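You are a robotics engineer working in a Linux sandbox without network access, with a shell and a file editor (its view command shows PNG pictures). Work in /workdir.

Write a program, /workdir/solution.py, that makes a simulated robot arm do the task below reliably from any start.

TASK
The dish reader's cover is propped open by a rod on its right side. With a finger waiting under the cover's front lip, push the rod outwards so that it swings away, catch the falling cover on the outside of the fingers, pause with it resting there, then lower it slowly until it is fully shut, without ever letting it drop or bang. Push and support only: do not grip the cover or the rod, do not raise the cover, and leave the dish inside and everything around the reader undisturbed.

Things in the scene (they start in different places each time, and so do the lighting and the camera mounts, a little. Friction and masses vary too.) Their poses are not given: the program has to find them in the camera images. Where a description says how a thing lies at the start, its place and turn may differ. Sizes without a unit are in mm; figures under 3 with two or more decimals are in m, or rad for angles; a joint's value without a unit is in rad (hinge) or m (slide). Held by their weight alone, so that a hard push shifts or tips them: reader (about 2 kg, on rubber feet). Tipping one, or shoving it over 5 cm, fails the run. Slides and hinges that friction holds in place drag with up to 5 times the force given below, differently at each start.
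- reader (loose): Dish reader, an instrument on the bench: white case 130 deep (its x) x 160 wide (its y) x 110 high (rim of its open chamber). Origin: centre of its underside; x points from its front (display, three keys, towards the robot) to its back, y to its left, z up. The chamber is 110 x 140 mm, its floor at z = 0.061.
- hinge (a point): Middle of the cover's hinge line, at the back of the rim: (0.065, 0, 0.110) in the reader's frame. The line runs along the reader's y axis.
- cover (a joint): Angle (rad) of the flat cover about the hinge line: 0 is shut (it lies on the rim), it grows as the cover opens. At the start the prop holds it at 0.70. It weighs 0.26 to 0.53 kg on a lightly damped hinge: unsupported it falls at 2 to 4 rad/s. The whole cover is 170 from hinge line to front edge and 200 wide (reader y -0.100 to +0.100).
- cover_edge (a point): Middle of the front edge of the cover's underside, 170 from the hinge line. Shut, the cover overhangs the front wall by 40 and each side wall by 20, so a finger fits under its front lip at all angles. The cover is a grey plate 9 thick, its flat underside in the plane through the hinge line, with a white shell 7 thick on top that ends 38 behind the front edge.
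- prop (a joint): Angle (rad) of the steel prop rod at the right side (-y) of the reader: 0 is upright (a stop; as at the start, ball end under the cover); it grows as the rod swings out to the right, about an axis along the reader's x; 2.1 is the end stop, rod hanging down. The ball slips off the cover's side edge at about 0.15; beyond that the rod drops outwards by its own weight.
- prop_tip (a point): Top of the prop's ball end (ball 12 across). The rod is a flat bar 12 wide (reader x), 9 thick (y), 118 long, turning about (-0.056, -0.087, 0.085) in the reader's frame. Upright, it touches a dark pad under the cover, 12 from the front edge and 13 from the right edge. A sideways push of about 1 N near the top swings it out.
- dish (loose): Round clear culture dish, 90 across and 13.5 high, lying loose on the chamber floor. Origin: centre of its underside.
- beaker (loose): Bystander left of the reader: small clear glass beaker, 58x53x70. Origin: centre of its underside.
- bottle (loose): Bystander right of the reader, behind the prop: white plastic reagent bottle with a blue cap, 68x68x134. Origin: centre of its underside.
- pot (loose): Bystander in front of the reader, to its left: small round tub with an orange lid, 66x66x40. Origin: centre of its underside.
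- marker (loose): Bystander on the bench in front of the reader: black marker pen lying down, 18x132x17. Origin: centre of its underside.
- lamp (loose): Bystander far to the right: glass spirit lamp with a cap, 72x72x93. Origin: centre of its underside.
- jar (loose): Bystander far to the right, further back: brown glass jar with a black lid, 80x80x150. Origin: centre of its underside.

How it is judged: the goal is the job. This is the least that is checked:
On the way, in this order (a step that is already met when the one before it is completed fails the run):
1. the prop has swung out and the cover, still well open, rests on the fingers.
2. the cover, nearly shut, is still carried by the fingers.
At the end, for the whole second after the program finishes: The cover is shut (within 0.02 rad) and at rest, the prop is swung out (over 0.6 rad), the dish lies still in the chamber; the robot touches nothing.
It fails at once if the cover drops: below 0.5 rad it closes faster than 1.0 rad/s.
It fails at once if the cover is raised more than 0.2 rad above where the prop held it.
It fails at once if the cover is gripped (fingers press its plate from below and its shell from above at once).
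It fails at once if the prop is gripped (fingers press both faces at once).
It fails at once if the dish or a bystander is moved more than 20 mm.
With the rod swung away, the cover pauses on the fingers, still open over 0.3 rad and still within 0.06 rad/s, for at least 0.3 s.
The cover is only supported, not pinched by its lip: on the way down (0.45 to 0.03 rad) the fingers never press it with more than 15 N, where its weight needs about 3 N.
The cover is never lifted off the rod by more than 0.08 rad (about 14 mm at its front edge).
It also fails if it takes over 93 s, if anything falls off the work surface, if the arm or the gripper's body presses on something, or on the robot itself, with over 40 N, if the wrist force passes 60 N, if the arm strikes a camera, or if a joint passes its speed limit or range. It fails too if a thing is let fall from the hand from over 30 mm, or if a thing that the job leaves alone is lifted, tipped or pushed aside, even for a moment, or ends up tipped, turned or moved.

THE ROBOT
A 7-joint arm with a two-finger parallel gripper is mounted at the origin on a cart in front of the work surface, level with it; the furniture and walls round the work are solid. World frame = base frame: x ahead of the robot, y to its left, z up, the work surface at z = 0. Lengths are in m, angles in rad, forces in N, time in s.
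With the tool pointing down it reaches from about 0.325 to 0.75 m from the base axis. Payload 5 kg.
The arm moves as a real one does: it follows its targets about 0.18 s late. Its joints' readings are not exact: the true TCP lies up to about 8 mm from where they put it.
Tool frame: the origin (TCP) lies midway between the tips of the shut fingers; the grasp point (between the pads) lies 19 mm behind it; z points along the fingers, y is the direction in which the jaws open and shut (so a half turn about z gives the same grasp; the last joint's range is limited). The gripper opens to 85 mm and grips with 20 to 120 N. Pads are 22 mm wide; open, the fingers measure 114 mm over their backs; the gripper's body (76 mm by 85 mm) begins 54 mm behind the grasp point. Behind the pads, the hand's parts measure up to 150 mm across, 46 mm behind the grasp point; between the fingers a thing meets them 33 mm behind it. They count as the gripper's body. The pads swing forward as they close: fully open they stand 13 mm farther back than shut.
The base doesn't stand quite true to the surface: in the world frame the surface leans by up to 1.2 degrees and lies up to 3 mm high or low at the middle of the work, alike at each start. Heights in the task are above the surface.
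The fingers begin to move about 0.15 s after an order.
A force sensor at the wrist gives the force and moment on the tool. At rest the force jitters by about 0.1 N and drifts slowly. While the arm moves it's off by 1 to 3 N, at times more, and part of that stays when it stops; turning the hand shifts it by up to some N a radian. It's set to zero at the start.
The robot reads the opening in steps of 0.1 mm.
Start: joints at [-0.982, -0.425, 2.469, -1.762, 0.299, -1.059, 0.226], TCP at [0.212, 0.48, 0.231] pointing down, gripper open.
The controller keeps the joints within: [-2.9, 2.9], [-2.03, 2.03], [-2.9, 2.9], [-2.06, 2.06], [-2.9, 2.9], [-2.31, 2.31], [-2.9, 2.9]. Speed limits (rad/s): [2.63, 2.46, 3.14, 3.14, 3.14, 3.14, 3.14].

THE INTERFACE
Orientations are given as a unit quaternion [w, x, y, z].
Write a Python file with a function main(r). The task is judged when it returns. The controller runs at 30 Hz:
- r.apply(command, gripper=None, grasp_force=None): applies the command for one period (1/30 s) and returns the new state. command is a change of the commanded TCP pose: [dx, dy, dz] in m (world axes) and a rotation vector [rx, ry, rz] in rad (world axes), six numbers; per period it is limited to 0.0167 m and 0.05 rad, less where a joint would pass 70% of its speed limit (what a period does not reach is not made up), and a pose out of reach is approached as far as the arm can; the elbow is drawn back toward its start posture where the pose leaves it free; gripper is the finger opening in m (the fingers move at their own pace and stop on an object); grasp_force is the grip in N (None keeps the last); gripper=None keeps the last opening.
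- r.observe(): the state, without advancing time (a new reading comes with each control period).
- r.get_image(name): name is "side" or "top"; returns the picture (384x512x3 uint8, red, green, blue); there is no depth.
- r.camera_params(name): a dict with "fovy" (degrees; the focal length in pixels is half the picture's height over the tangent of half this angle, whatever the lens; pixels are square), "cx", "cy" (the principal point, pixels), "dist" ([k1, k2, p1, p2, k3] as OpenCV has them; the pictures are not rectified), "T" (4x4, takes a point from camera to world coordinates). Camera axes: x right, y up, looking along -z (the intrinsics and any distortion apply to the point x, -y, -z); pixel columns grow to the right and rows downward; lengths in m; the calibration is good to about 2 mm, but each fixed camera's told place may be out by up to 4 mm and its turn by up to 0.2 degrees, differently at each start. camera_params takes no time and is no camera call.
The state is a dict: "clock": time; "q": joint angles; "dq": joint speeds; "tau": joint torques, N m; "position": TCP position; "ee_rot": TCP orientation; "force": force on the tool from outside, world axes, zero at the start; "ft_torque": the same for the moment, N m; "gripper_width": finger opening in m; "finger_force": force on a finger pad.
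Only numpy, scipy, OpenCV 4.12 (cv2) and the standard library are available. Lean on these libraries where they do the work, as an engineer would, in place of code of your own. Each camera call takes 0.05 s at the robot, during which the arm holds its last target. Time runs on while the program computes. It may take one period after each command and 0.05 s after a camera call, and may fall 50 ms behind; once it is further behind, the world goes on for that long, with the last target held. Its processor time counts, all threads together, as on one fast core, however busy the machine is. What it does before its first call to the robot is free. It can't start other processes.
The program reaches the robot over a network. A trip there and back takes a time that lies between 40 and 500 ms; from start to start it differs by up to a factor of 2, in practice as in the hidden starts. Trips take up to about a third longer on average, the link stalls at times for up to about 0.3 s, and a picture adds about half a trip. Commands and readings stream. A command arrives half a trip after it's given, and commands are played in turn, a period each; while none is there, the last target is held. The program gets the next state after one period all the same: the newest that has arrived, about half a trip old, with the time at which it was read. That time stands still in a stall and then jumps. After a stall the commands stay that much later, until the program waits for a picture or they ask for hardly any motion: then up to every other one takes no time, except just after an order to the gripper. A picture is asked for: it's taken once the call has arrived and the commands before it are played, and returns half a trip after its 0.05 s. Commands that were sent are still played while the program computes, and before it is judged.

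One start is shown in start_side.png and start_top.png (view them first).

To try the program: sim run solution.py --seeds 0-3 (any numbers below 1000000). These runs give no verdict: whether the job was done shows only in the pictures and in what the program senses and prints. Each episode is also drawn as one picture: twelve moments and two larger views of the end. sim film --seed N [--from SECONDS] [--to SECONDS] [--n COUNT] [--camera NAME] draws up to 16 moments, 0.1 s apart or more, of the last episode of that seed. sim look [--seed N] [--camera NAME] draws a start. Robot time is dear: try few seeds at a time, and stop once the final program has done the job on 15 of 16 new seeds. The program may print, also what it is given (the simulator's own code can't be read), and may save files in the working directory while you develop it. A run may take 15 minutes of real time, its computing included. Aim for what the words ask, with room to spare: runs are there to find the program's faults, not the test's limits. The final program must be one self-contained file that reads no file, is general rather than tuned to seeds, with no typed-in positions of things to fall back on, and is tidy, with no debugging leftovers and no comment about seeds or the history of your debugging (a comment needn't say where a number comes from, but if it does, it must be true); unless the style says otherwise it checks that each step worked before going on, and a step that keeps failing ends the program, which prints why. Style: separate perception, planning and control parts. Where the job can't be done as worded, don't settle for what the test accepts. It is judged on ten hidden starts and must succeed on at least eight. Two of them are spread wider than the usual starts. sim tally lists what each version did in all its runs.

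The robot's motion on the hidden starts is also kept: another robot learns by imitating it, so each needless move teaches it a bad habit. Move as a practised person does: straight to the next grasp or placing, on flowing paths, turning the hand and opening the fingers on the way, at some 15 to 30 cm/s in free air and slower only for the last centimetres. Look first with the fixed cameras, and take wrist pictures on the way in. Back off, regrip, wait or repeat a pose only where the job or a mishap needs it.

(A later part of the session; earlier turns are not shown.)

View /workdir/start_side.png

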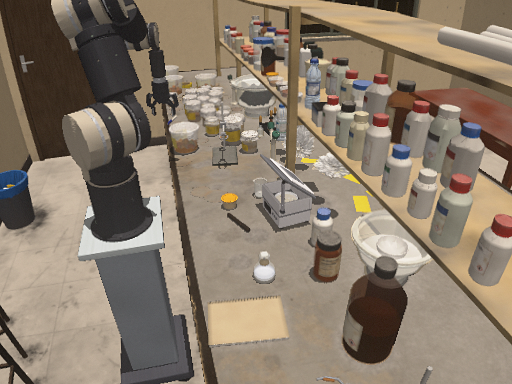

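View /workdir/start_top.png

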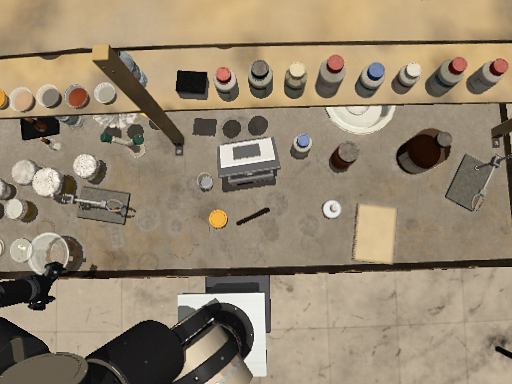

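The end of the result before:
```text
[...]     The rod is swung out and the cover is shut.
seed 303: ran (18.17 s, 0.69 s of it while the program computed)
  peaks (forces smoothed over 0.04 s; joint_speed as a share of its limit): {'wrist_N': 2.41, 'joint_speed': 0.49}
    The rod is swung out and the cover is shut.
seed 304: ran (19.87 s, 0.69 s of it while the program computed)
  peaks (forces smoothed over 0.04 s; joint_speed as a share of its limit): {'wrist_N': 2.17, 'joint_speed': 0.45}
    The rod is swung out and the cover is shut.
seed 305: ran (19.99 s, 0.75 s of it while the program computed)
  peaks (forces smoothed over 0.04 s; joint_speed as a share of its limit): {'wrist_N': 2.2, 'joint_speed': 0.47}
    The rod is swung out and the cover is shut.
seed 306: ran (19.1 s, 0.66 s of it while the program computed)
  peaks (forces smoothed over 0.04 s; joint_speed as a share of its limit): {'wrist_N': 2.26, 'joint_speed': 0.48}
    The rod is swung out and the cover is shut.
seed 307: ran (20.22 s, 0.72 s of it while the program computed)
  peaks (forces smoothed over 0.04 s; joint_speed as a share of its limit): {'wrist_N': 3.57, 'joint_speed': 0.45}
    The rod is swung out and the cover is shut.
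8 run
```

```bash
cd /workdir; sim run solution.py --seeds 308-315 | grep -v drawn | grep -v printed; python3 -c "
import cv2,numpy as np,glob
T=[];U=[]
for i in range(300,316):
    im=cv2.imread(glob.glob('pics/film_*_%d.png'%i)[0]);a=im[790:1000,170:430].copy();a=cv2.resize(a,None,fx=1.5,fy=1.5,interpolation=cv2.INTER_CUBIC);cv2.putText(a,str(i),(5,25),0,.8,(0,0,255),2);T.append(a)
cv2.imwrite('z.png',np.vstack([np.hstack(T[i:i+4]) for i in range(0,16,4)]))"; sim tally
```

View /workdir/z.png

```text
seed 308: ran (18.85 s, 0.73 s of it while the program computed)
  peaks (forces smoothed over 0.04 s; joint_speed as a share of its limit): {'wrist_N': 2.87, 'joint_speed': 0.47}
    The rod is swung out and the cover is shut.
seed 309: ran (19.76 s, 0.65 s of it while the program computed)
  peaks (forces smoothed over 0.04 s; joint_speed as a share of its limit): {'wrist_N': 3.59, 'joint_speed': 0.42}
    The rod is swung out and the cover is shut.
seed 310: ran (19.86 s, 0.67 s of it while the program computed)
  peaks (forces smoothed over 0.04 s; joint_speed as a share of its limit): {'wrist_N': 2.98, 'joint_speed': 0.47}
    The rod is swung out and the cover is shut.
seed 311: ran (19.85 s, 0.66 s of it while the program computed)
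  peaks (forces smoothed over 0.04 s; joint_speed as a share of its limit): {'wrist_N': 3.23, 'joint_speed': 0.47}
    The rod is swung out and the cover is shut.
seed 312: ran (18.57 s, 0.7 s of it while the program computed)
  peaks (forces smoothed over 0.04 s; joint_speed as a share of its limit): {'wrist_N': 4.13, 'joint_speed': 0.45}
    The rod is swung out and the cover is shut.
seed 313: ran (18.94 s, 0.67 s of it while the program computed)
  peaks (forces smoothed over 0.04 s; joint_speed as a share of its limit): {'wrist_N': 2.71, 'joint_speed': 0.46}
    The rod is swung out and the cover is shut.
seed 314: ran (19.69 s, 0.67 s of it while the program computed)
  peaks (forces smoothed over 0.04 s; joint_speed as a share of its limit): {'wrist_N': 2.07, 'joint_speed': 0.46}
    The rod is swung out and the cover is shut.
seed 315: ran (19.68 s, 0.6 s of it while the program computed)
  peaks (forces smoothed over 0.04 s; joint_speed as a share of its limit): {'wrist_N': 3.79, 'joint_speed': 0.46}
    The rod is swung out and the cover is shut.
8 run
versions 1-1: 6 runs
version 2, ex1.py: 1 runs, on seeds 0; peak wrist force 1 N, highest fall 0 mm, largest shift of a thing to be left alone 0 mm
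version 3, grab.py: 20 runs, on seeds 6-25; peak wrist force 0 N, highest fall 0 mm, largest shift of a thing to be left alone 0 mm
version 4, ex2.py: 1 runs, on seeds 0; peak wrist force 0 N, highest fall 0 mm, largest shift of a thing to be left alone 0 mm
version 5, ex3.py: 1 runs, on seeds 0; peak wrist force 0 N, highest fall 0 mm, largest shift of a thing to be left alone 0 mm
version 6, dev.py: 1 runs, on seeds 0; peak wrist force 3 N, highest fall 0 mm, largest shift of a thing to be left alone 0 mm
version 7, dev.py: 6 runs, on seeds 7-8,10-11,14-15; peak wrist force 6 N, highest fall 0 mm, largest shift of a thing to be left alone 1 mm
version 8, fault1.py: 1 runs, on seeds 1; peak wrist force 6 N, highest fall 0 mm, largest shift of a thing to be left alone 0 mm
version 9, fault2.py: 1 runs, on seeds 12; peak wrist force 8 N, highest fall 0 mm, largest shift of a thing to be left alone 1 mm
version 10, dev.py: 6 runs, on seeds 100-105; peak wrist force 3 N, highest fall 0 mm, largest shift of a thing to be left alone 0 mm
version 11, solution.py: 8 runs, on seeds 200-207; peak wrist force 4 N, highest fall 0 mm, largest shift of a thing to be left alone 0 mm
version 12, dev.py: 1 runs, on seeds 205; peak wrist force 4 N, highest fall 0 mm, largest shift of a thing to be left alone 0 mm
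version 13, solution.py as it stands: 16 runs, on seeds 300-315; peak wrist force 4 N, highest fall 0 mm, largest shift of a thing to be left alone 1 mm
```

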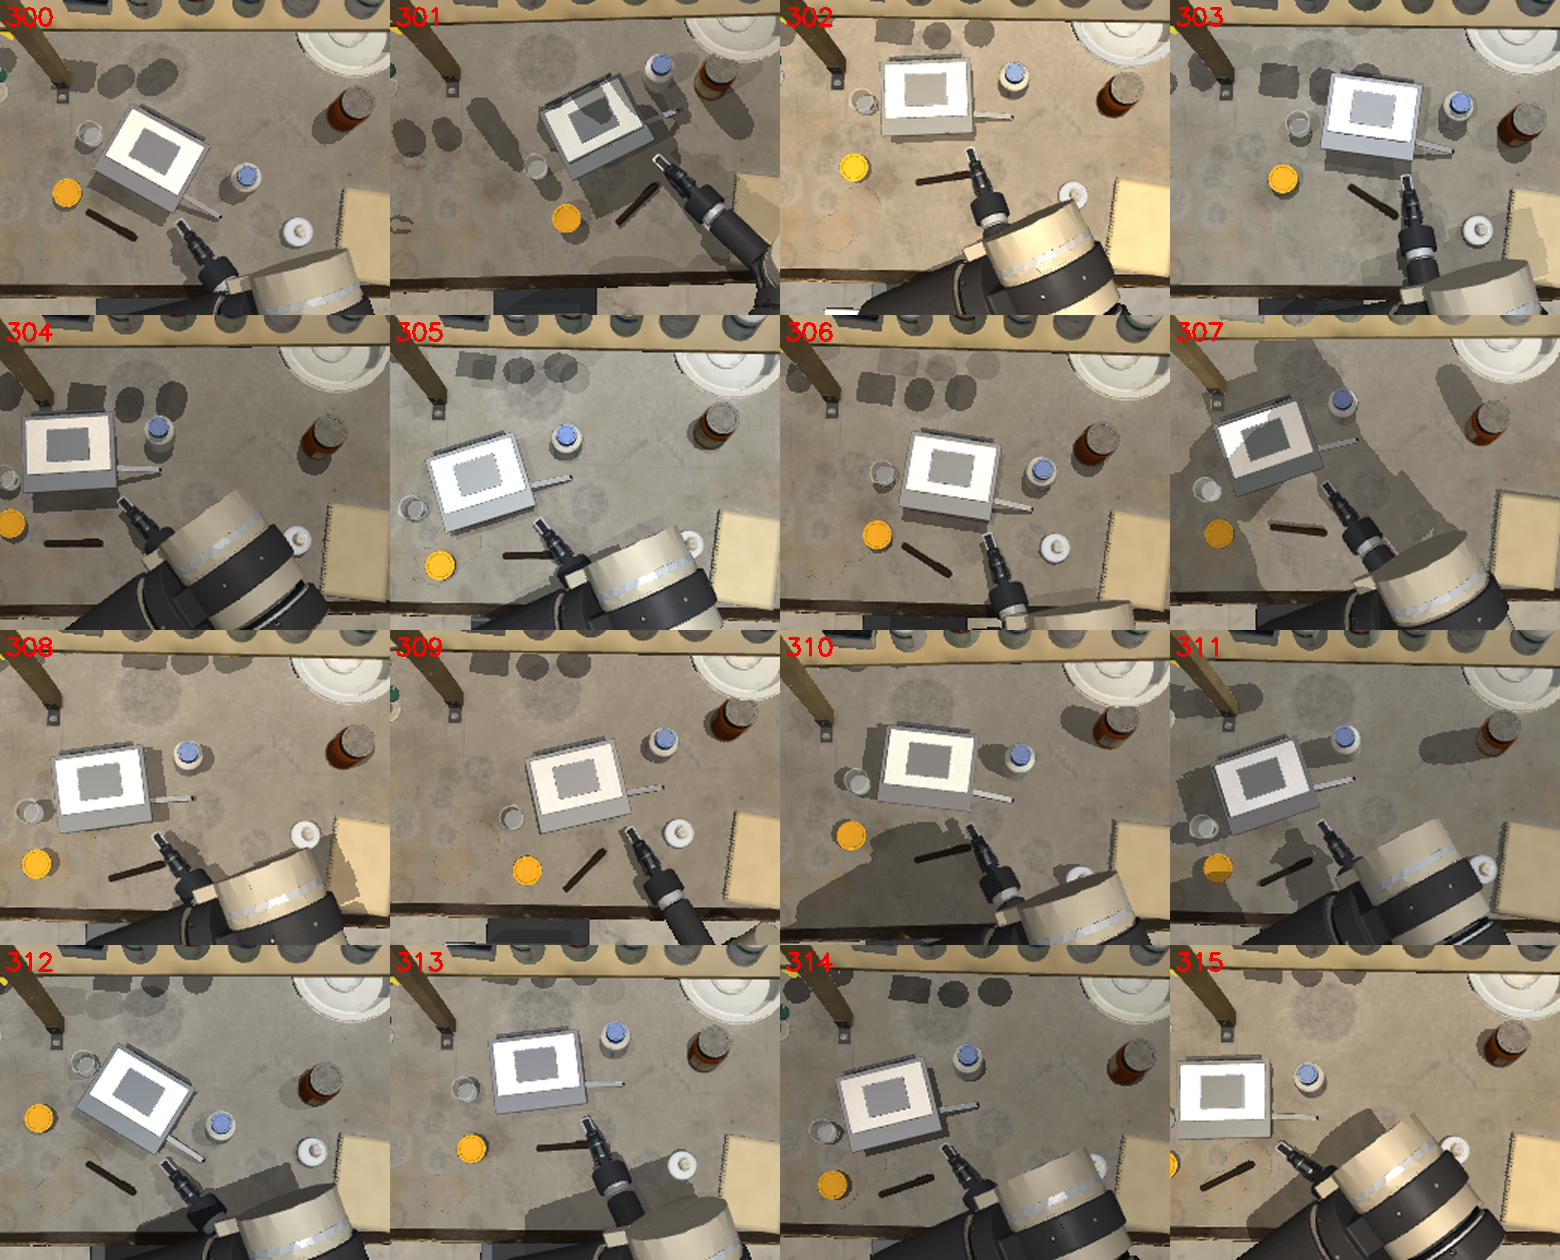

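```bash
cd /workdir; python3 -c "
import cv2,numpy as np,glob
T=[]
for i in (301,309):
    im=cv2.imread(glob.glob('pics/film_*_%d.png'%i)[0]);T.append(np.hstack([cv2.resize(a,None,fx=3.5,fy=3.5,interpolation=cv2.INTER_CUBIC) for a in (im[830:1030,250:450],im[850:1050,790:990])]))
cv2.imwrite('z.png',np.vstack(T))"; sim look --seed 301 --camera top
```

View /workdir/z.png

View /workdir/pics/look_15.png

```text
picture: /workdir/pics/look_15.png
```

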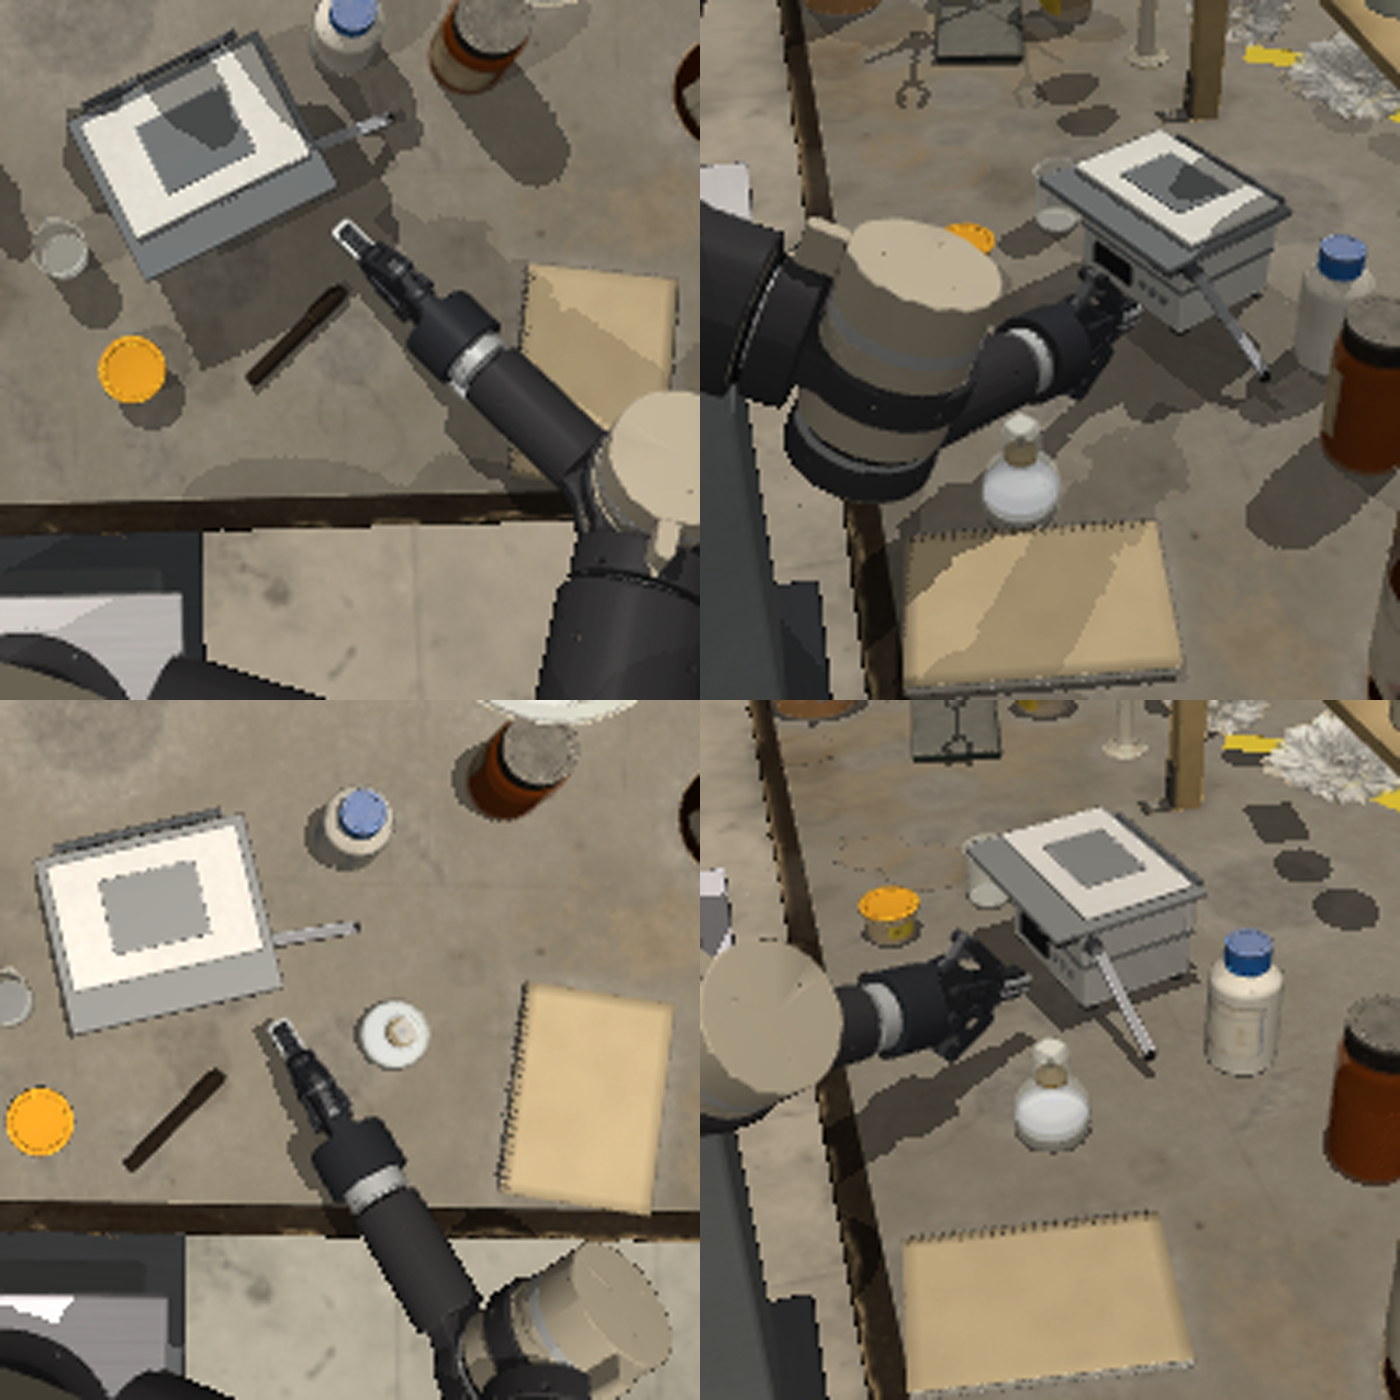

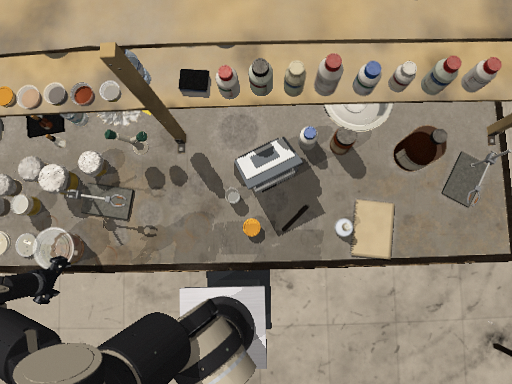

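```bash
cd /workdir; sed -n '1,/- planning/p' solution.py; wc -l solution.py; grep -nE "open\(|seed|pickle|print" solution.py
```

```text
"""Shut the dish reader's cover: push its prop away, catch it on the fingers and lower it.

The shut hand is held almost level, one finger above the other, and comes at the cover's right
front corner. The side of the pads pushes the rod and the back of the upper finger carries the
cover. Lengths are in m, angles in rad.
"""
import itertools
from collections import namedtuple

import cv2
import numpy as np
from scipy.interpolate import BPoly, CubicHermiteSpline, PchipInterpolator
from scipy.ndimage import gaussian_filter1d
from scipy.optimize import minimize
from scipy.spatial.transform import Rotation

RATE = 30


class StepFailed(Exception):
    """A step did not work, so the job cannot go on."""


# ---------------------------------------------------------------------------------- geometry

HINGE = np.array([0.065, 0.0, 0.110])
COVER_LENGTH = 0.170
COVER_HALF = 0.100
PROPPED = 0.70
PIVOT = np.array([-0.056, -0.087, 0.085])
ROD_HALF = np.array([0.006, 0.0045])
ROD_LENGTH = 0.118
ROD_STOP = 2.1
PAD_HALF = np.array([0.011, 0.0075])    # both pads together, along the tool's x and y
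BACK_HALF = np.array([0.007, 0.014])    # the same for the fingers' backs
BACK_SPAN = (-0.040, -0.008)            # where the backs lie along the tool's z

# The arm's joint axes, and the step from each joint to the next, with all joints at zero.
JOINT_AXES = np.array([[0, 0, 1], [0, 1, 0], [0, 0, 1], [0, -1, 0], [0, 0, 1], [0, -1, 0], [0, 0, 1.0]])
LINKS = np.array([[0, 0, 0.3626], [0, 0.1105, 0], [0, 0, 0.4212], [0, -0.0956, 0],
                  [0, 0, 0.3402], [0, -0.0692, 0], [0, 0, 0.373]])
JOINT_LIMITS = np.array([2.9, 2.03, 2.9, 2.06, 2.9, 2.31, 2.9])


class Pose(namedtuple("Pose", "p R")):
    """A frame: calling it takes points out of it, local() takes them into it."""

    def __call__(self, points):
        return np.asarray(points) @ self.R.T + self.p

    def __matmul__(self, other):
        return Pose(self(other.p), self.R @ other.R)

    def local(self, points):
        return (np.asarray(points) - self.p) @ self.R


def turn(axes, angles):
    return Rotation.from_euler(axes, angles).as_matrix()


def yaw_of(R):
    return np.arctan2(R[1, 0], R[0, 0])


def cover_frame(angle):
    return Pose(HINGE, turn("y", angle))


def joint_frames(q):
    """Origins and orientations of the seven joints and the tool, for rows of joint angles."""
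    p, R = np.zeros((len(q), 3)), np.tile(np.eye(3), (len(q), 1, 1))
    frames = []
    for angles, axis, link in zip(q.T, JOINT_AXES, LINKS):
        R = R @ Rotation.from_rotvec(np.outer(angles, axis)).as_matrix()
        frames.append((p, R))
        p = p + R @ link
    return frames + [(p, R * (-1, -1, 1))]


# -------------------------------------------------------------------------------- perception

# Things are modelled as boxes. shade is 1 for a box that is brighter than what surrounds it,
# -1 for a darker one, and nearer to 0 the less that is known.
Box = namedtuple("Box", "pose half shade")


def box(frame, x, y, z, shade):
    span = np.array([x, y, z])
    return Box(Pose(frame(span.mean(1)), frame.R), np.ptp(span, axis=1) / 2, shade)


def cover_boxes(reader, angle):
    """Plate, shell and label; rounded edges make the first two look a little shorter."""
    frame = reader @ cover_frame(angle)
    return [box(frame, (-0.169, -0.001), (-COVER_HALF, COVER_HALF), (0, 0.009), -0.5),
            box(frame, (-0.130, -0.014), (-0.089, 0.089), (0.009, 0.016), 1),
            box(frame, (-0.107, -0.037), (-0.045, 0.045), (0.016, 0.0165), -1)]


def rod_boxes(reader, angle):
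    """Bar and ball."""
    frame = reader @ Pose(PIVOT, turn("x", angle))
    x, y = np.outer(ROD_HALF, (-1, 1))
    return [box(frame, x, y, (0, ROD_LENGTH - 0.006), -0.5),
            box(frame, x, y, (ROD_LENGTH - 0.006, ROD_LENGTH + 0.005), -1)]


def case_boxes(reader):
    """Case and display."""
    return [box(reader, (-0.064, 0.064), (-0.079, 0.079), (0.008, 0.110), 0),
            box(reader, (-0.066, -0.064), (-0.010, 0.055), (0.023, 0.051), -1)]


def propped_boxes(reader):
    return cover_boxes(reader, PROPPED) + rod_boxes(reader, 0) + case_boxes(reader)


def hand_boxes(tool):
    """The shut gripper: pads and palm, then each finger's back, knuckle and outer link."""
    boxes = [box(tool, *np.outer(PAD_HALF, (-1, 1)), (-0.038, 0), 0.5),
             box(tool, (-0.0175, 0.0175), (-0.019, 0.019), (-0.110, -0.050), -1),
             box(tool, (-0.015, 0.015), (-0.038, 0.038), (-0.125, -0.098), -1)]
    for half_turn in (0, np.pi):
        finger = tool @ Pose(np.zeros(3), turn("z", half_turn))
        link = finger @ Pose(np.array([0, 0.0255, -0.051]), turn("x", 0.68))
        boxes += [box(finger, (-BACK_HALF[0], BACK_HALF[0]), (PAD_HALF[1], BACK_HALF[1]), BACK_SPAN, -1),
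                  box(finger, (-0.0135, 0.0135), (0, 0.022), (-0.055, -0.042), -1),
                  box(link, (-0.0135, 0.0135), (-0.006, 0.006), (-0.055, 0.004), -1)]
    return boxes


def arm_capsules(q):
    """The two ends and the radius of the elbow, forearm, wrist and the neck of the hand."""
    frames = [Pose(p[0], R[0]) for p, R in joint_frames(np.array([q]))]
    return [(frames[3]([(0, 0.03, 0), (0, -0.13, 0)]), 0.105),
            (frames[4]([(0, 0, 0), (0, 0, 0.34)]), 0.060),
            (frames[5]([(0, 0, 0), (0, -0.09, 0)]), 0.068),
            (frames[7]([(0, 0, -0.16), (0, 0, -0.37)]), 0.042)]


class View:
    """A camera with its latest picture, kept as a field of brightness slopes."""

    def __init__(self, params):
        T = np.array(params["T"])
        self.pose = Pose(T[:3, 3], T[:3, :3] @ np.diag([1, -1, -1]))
        self.fovy, self.dist = np.radians(params["fovy"]), params["dist"]
        self.centre = np.array([params["cx"], params["cy"]])
        self.focal = self.slope = self.blocked = None

    def show(self, image, capsules=()):
        """Takes a new picture, of which the part behind the capsules is not to be used."""
        self.focal = image.shape[0] / 2 / np.tan(self.fovy / 2)
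        level = cv2.GaussianBlur(np.log(image.astype(np.float32).mean(2) + 30), (0, 0), 0.6)
        slope = np.dstack([cv2.Scharr(level, -1, 1, 0), cv2.Scharr(level, -1, 0, 1)]) / 32
        self.slope = slope / (np.linalg.norm(slope, axis=2, keepdims=True) + 0.12)
        self.blocked = np.zeros(level.shape, np.uint8)
        for ends, radius in capsules:
            width = 2 * radius * self.focal / self.pose.local(ends)[:, 2].min()
            cv2.line(self.blocked, *np.rint(self.project(ends)).astype(int).tolist(), 1, round(width))

    def is_free(self, points):
        pixels = np.float32(self.project(points))[None]
        return cv2.remap(self.blocked, pixels, None, cv2.INTER_NEAREST, borderValue=1)[0] == 0

    def project(self, points):
        """Like cv2.projectPoints, without the cost of its Jacobian."""
        c = self.pose.local(points)
        x, y = c[..., 0] / c[..., 2], c[..., 1] / c[..., 2]
        k1, k2, p1, p2, k3 = self.dist
        s = x * x + y * y
        k = 1 + s * (k1 + s * (k2 + s * k3))
        return self.centre + self.focal * np.stack([x * k + 2 * p1 * x * y + p2 * (s + 2 * x * x),
                                                    y * k + 2 * p2 * x * y + p1 * (s + 2 * y * y)], -1)

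    def sample(self, pixels):
        return cv2.remap(self.slope, np.float32(pixels), None, cv2.INTER_CUBIC)


def obscured(points, shades, eye, boxes):
    """Which points are hidden by a box, or are dark in front of a dark one."""
    lost = np.zeros(len(points), bool)
    for b in boxes:
        start = b.pose.local(points)
        t = (np.array([-1, 1])[:, None, None] * (b.half - 1e-4) - start) / (b.pose.local(eye) - start + 1e-12)
        enter, leave = t.min(0).max(1), t.max(0).min(1)
        lost |= (enter < leave) & ((leave > 0) | (shades + b.shade == -2))
    return lost


def edge_support(step, shade):
    """How well an inward brightness step agrees with the edge of a box of this shade."""
    return shade * step + (1 - abs(shade)) * abs(step)


class Outline:
    """Points along the visible silhouettes of some boxes, with their inward image normals."""

    def __init__(self, view, boxes, others=(), spacing=0.003):
        rows = []
        for b in boxes:
            eye = b.pose.local(view.pose.p)
            for k, si, sj in itertools.product(range(3), (-1, 1), (-1, 1)):
                i, j = (k + 1) % 3, (k + 2) % 3
                count = int(2 * b.half[k] / spacing)
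                if count == 0 or (si * eye[i] > b.half[i]) == (sj * eye[j] > b.half[j]):
                    continue
                p = np.zeros((count, 3))
                p[:, i], p[:, j] = si * b.half[i], sj * b.half[j]
                p[:, k] = b.half[k] * ((2 * np.arange(count) + 1) / count - 1)
                here, ahead, inside = view.project(b.pose([p[0], p[0] + spacing * np.eye(3)[k], np.zeros(3)]))
                normal = (ahead - here)[::-1] * (1, -1)
                normal *= np.sign(normal @ (inside - here))
                rows.append(np.c_[b.pose(p), np.tile([*normal, b.shade], (count, 1))])
        rows = np.vstack(rows)
        rows = rows[view.is_free(rows[:, :3]) & ~obscured(rows[:, :3], rows[:, 5], view.pose.p, [*boxes, *others])]
        self.view, self.points, self.normals, self.shades = view, rows[:, :3], rows[:, 3:5], rows[:, 5]
        self.length = np.linalg.norm(self.normals, axis=1).sum()

    def steps(self, points=None, shift=0):
        """Inward brightness step at each point: a row for each set of moved points or pixel shift."""
        if not len(self.points):
            return np.zeros((1, 0))
        pixels = self.view.project(self.points if points is None else points) + shift
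        return (self.view.sample(pixels.reshape(-1, len(self.points), 2)) * self.normals).sum(-1)

    def support(self, points=None, shift=0):
        """Edge support summed along the outline, for each row of steps."""
        return edge_support(self.steps(points, shift), self.shades).sum(-1)


def match(outline):
    """Mean edge support: near 0.45 where a model lies on its object, near 0.1 elsewhere."""
    return outline.support()[0] / max(outline.length, 1)


def climb(score, steps):
    """The nearest maximum of score, starting from zero."""
    n = len(steps)
    found = minimize(lambda v: -score(v * steps), np.zeros(n), method="Nelder-Mead",
                     options=dict(initial_simplex=np.eye(n + 1, n, -1), xatol=0.03, fatol=0.02))
    return found.x * steps


def lattice(reach, step, dimensions):
    ticks = np.arange(-reach, reach + step / 2, step)
    return np.array(list(itertools.product(ticks, repeat=dimensions)))


def search_reader(top):
    """Rough pose of the reader: the propped cover's outline is tried all over the work area."""
    cell, layer, rim = 0.004, 0.015, 34
    ground = np.stack(np.meshgrid(np.arange(0.26, 0.90, cell), np.arange(-0.48, 0.48, cell), 0.0,
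                                  indexing="ij"), -1)[:, :, 0]
    rows, columns = np.subtract(ground.shape[:2], 2 * rim)
    middle = ground.mean((0, 1))
    layers = {k: top.sample(top.project(ground + (0, 0, k * layer))) for k in range(7, 16)}
    found = []
    for yaw in np.radians(np.arange(-64, 65, 4)):
        outline = Outline(top, cover_boxes(Pose(middle, turn("z", yaw)), PROPPED), spacing=0.014)
        score = 0
        for point, normal, shade in zip(outline.points - middle, outline.normals, outline.shades):
            i, j = rim + np.rint(point[:2] / cell).astype(int)
            slopes = layers[round(point[2] / layer)][i:i + rows, j:j + columns]
            score = score + edge_support(cv2.transform(slopes, normal[None]), np.float32(shade))
        i, j = np.unravel_index(score.argmax(), score.shape)
        found.append((score[i, j] / outline.length, Pose(ground[i + rim, j + rim], turn("z", yaw))))
    return max(found, key=lambda f: f[0])[1]


def nudge(x, y, yaw, roll=0.0, pitch=0.0):
    """A small move of the reader that turns it about the middle of its cover."""
    middle = cover_frame(PROPPED)([-COVER_LENGTH / 2, 0, 0])
    R = Rotation.from_rotvec([roll, pitch, yaw]).as_matrix()
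    return Pose(middle - R @ middle + (x, y, 0), R)


def locate_reader(top, side):
    """The reader's pose, or None. Shifts the side camera's centre to agree with the top one."""
    reader = search_reader(top)
    above = Outline(top, propped_boxes(reader))
    model = reader.local(above.points)
    reader @= nudge(*climb(lambda v: above.support((reader @ nudge(*v))(model))[0], [0.002, 0.002, 0.02]))

    above, beside = (Outline(view, propped_boxes(reader)) for view in (top, side))
    shifts = lattice(5, 0.5, 2)
    shift = shifts[beside.support(shift=shifts[:, None]).argmax()]
    models = reader.local(above.points), reader.local(beside.points)

    def score(v):
        moved = reader @ nudge(*v[:5])
        lean_cost = 4e4 * (v[3] ** 2 + v[4] ** 2)
        return (above.support(moved(models[0])) + beside.support(moved(models[1]), shift + v[5:]))[0] - lean_cost

    best = climb(score, [0.001, 0.001, 0.01, 0.005, 0.005, 0.3, 0.3])
    reader @= nudge(*best[:5])
    side.centre = side.centre + shift + best[5:]
    seen = min(match(Outline(view, propped_boxes(reader))) for view in (top, side))
    return reader if seen > 0.22 else None


def locate_hand(views, reader, tool):
    """How far the hand is seen to lie from where its joints put it, or None.

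    The forearm may hide the hand from the side. Its height is then taken to be on the high side,
    so that the finger ends up short of the cover and does not lift it.
    """
    outlines = [Outline(view, hand_boxes(tool), cover_boxes(reader, PROPPED), 0.002) for view in views]
    guess = np.array([0, 0, 0.005])

    def support(offsets):
        return sum(o.support(o.points + np.reshape(offsets, (-1, 1, 3))) for o in outlines)

    def score(offsets):
        return support(offsets) - 3e4 * np.square(offsets - guess).sum(-1)

    offsets = guess + lattice(0.015, 0.003, 3)
    offset = offsets[score(offsets).argmax()]
    offset = offset + climb(lambda v: score(offset + v)[0], [0.0015] * 3)
    return offset if support(offset)[0] > 0.22 * max(sum(o.length for o in outlines), 60) else None


def cover_angle(view, reader, tool):
    """The angle at which the cover fits the picture best."""
    angles, hand = np.arange(-0.04, 0.8, 0.02), hand_boxes(tool)
    return max(angles, key=lambda angle: match(Outline(view, cover_boxes(reader, angle), hand, 0.005)))


def rod_hangs(view, reader, tool):
    """Whether the rod lies at its end stop; None if too little of that place is in view.

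    Either the black ball or the steel bar will show it. Each stretch of the bar may be brighter
    or darker than what is behind it.
    """
    others = hand_boxes(tool) + cover_boxes(reader, PROPPED)
    bar, ball = (Outline(view, [part], others, 0.002) for part in rod_boxes(reader, ROD_STOP))
    shifts = lattice(1, 0.5, 2)[:, None]
    if ball.support(shift=shifts).max() > 0.33 * max(ball.length, 8):
        return True
    if bar.length < 25:
        return None
    stretch = (np.linalg.norm(bar.points - reader(PIVOT), axis=1) / 0.02).astype(int)
    return max(abs(np.bincount(stretch, row)).sum() for row in bar.steps(shift=shifts)) > 0.3 * bar.length


# ---------------------------------------------------------------------------------- planning
663 solution.py
661:        print(f"Stopped: {failure}.")
663:        print("The rod is swung out and the cover is shut.")
```

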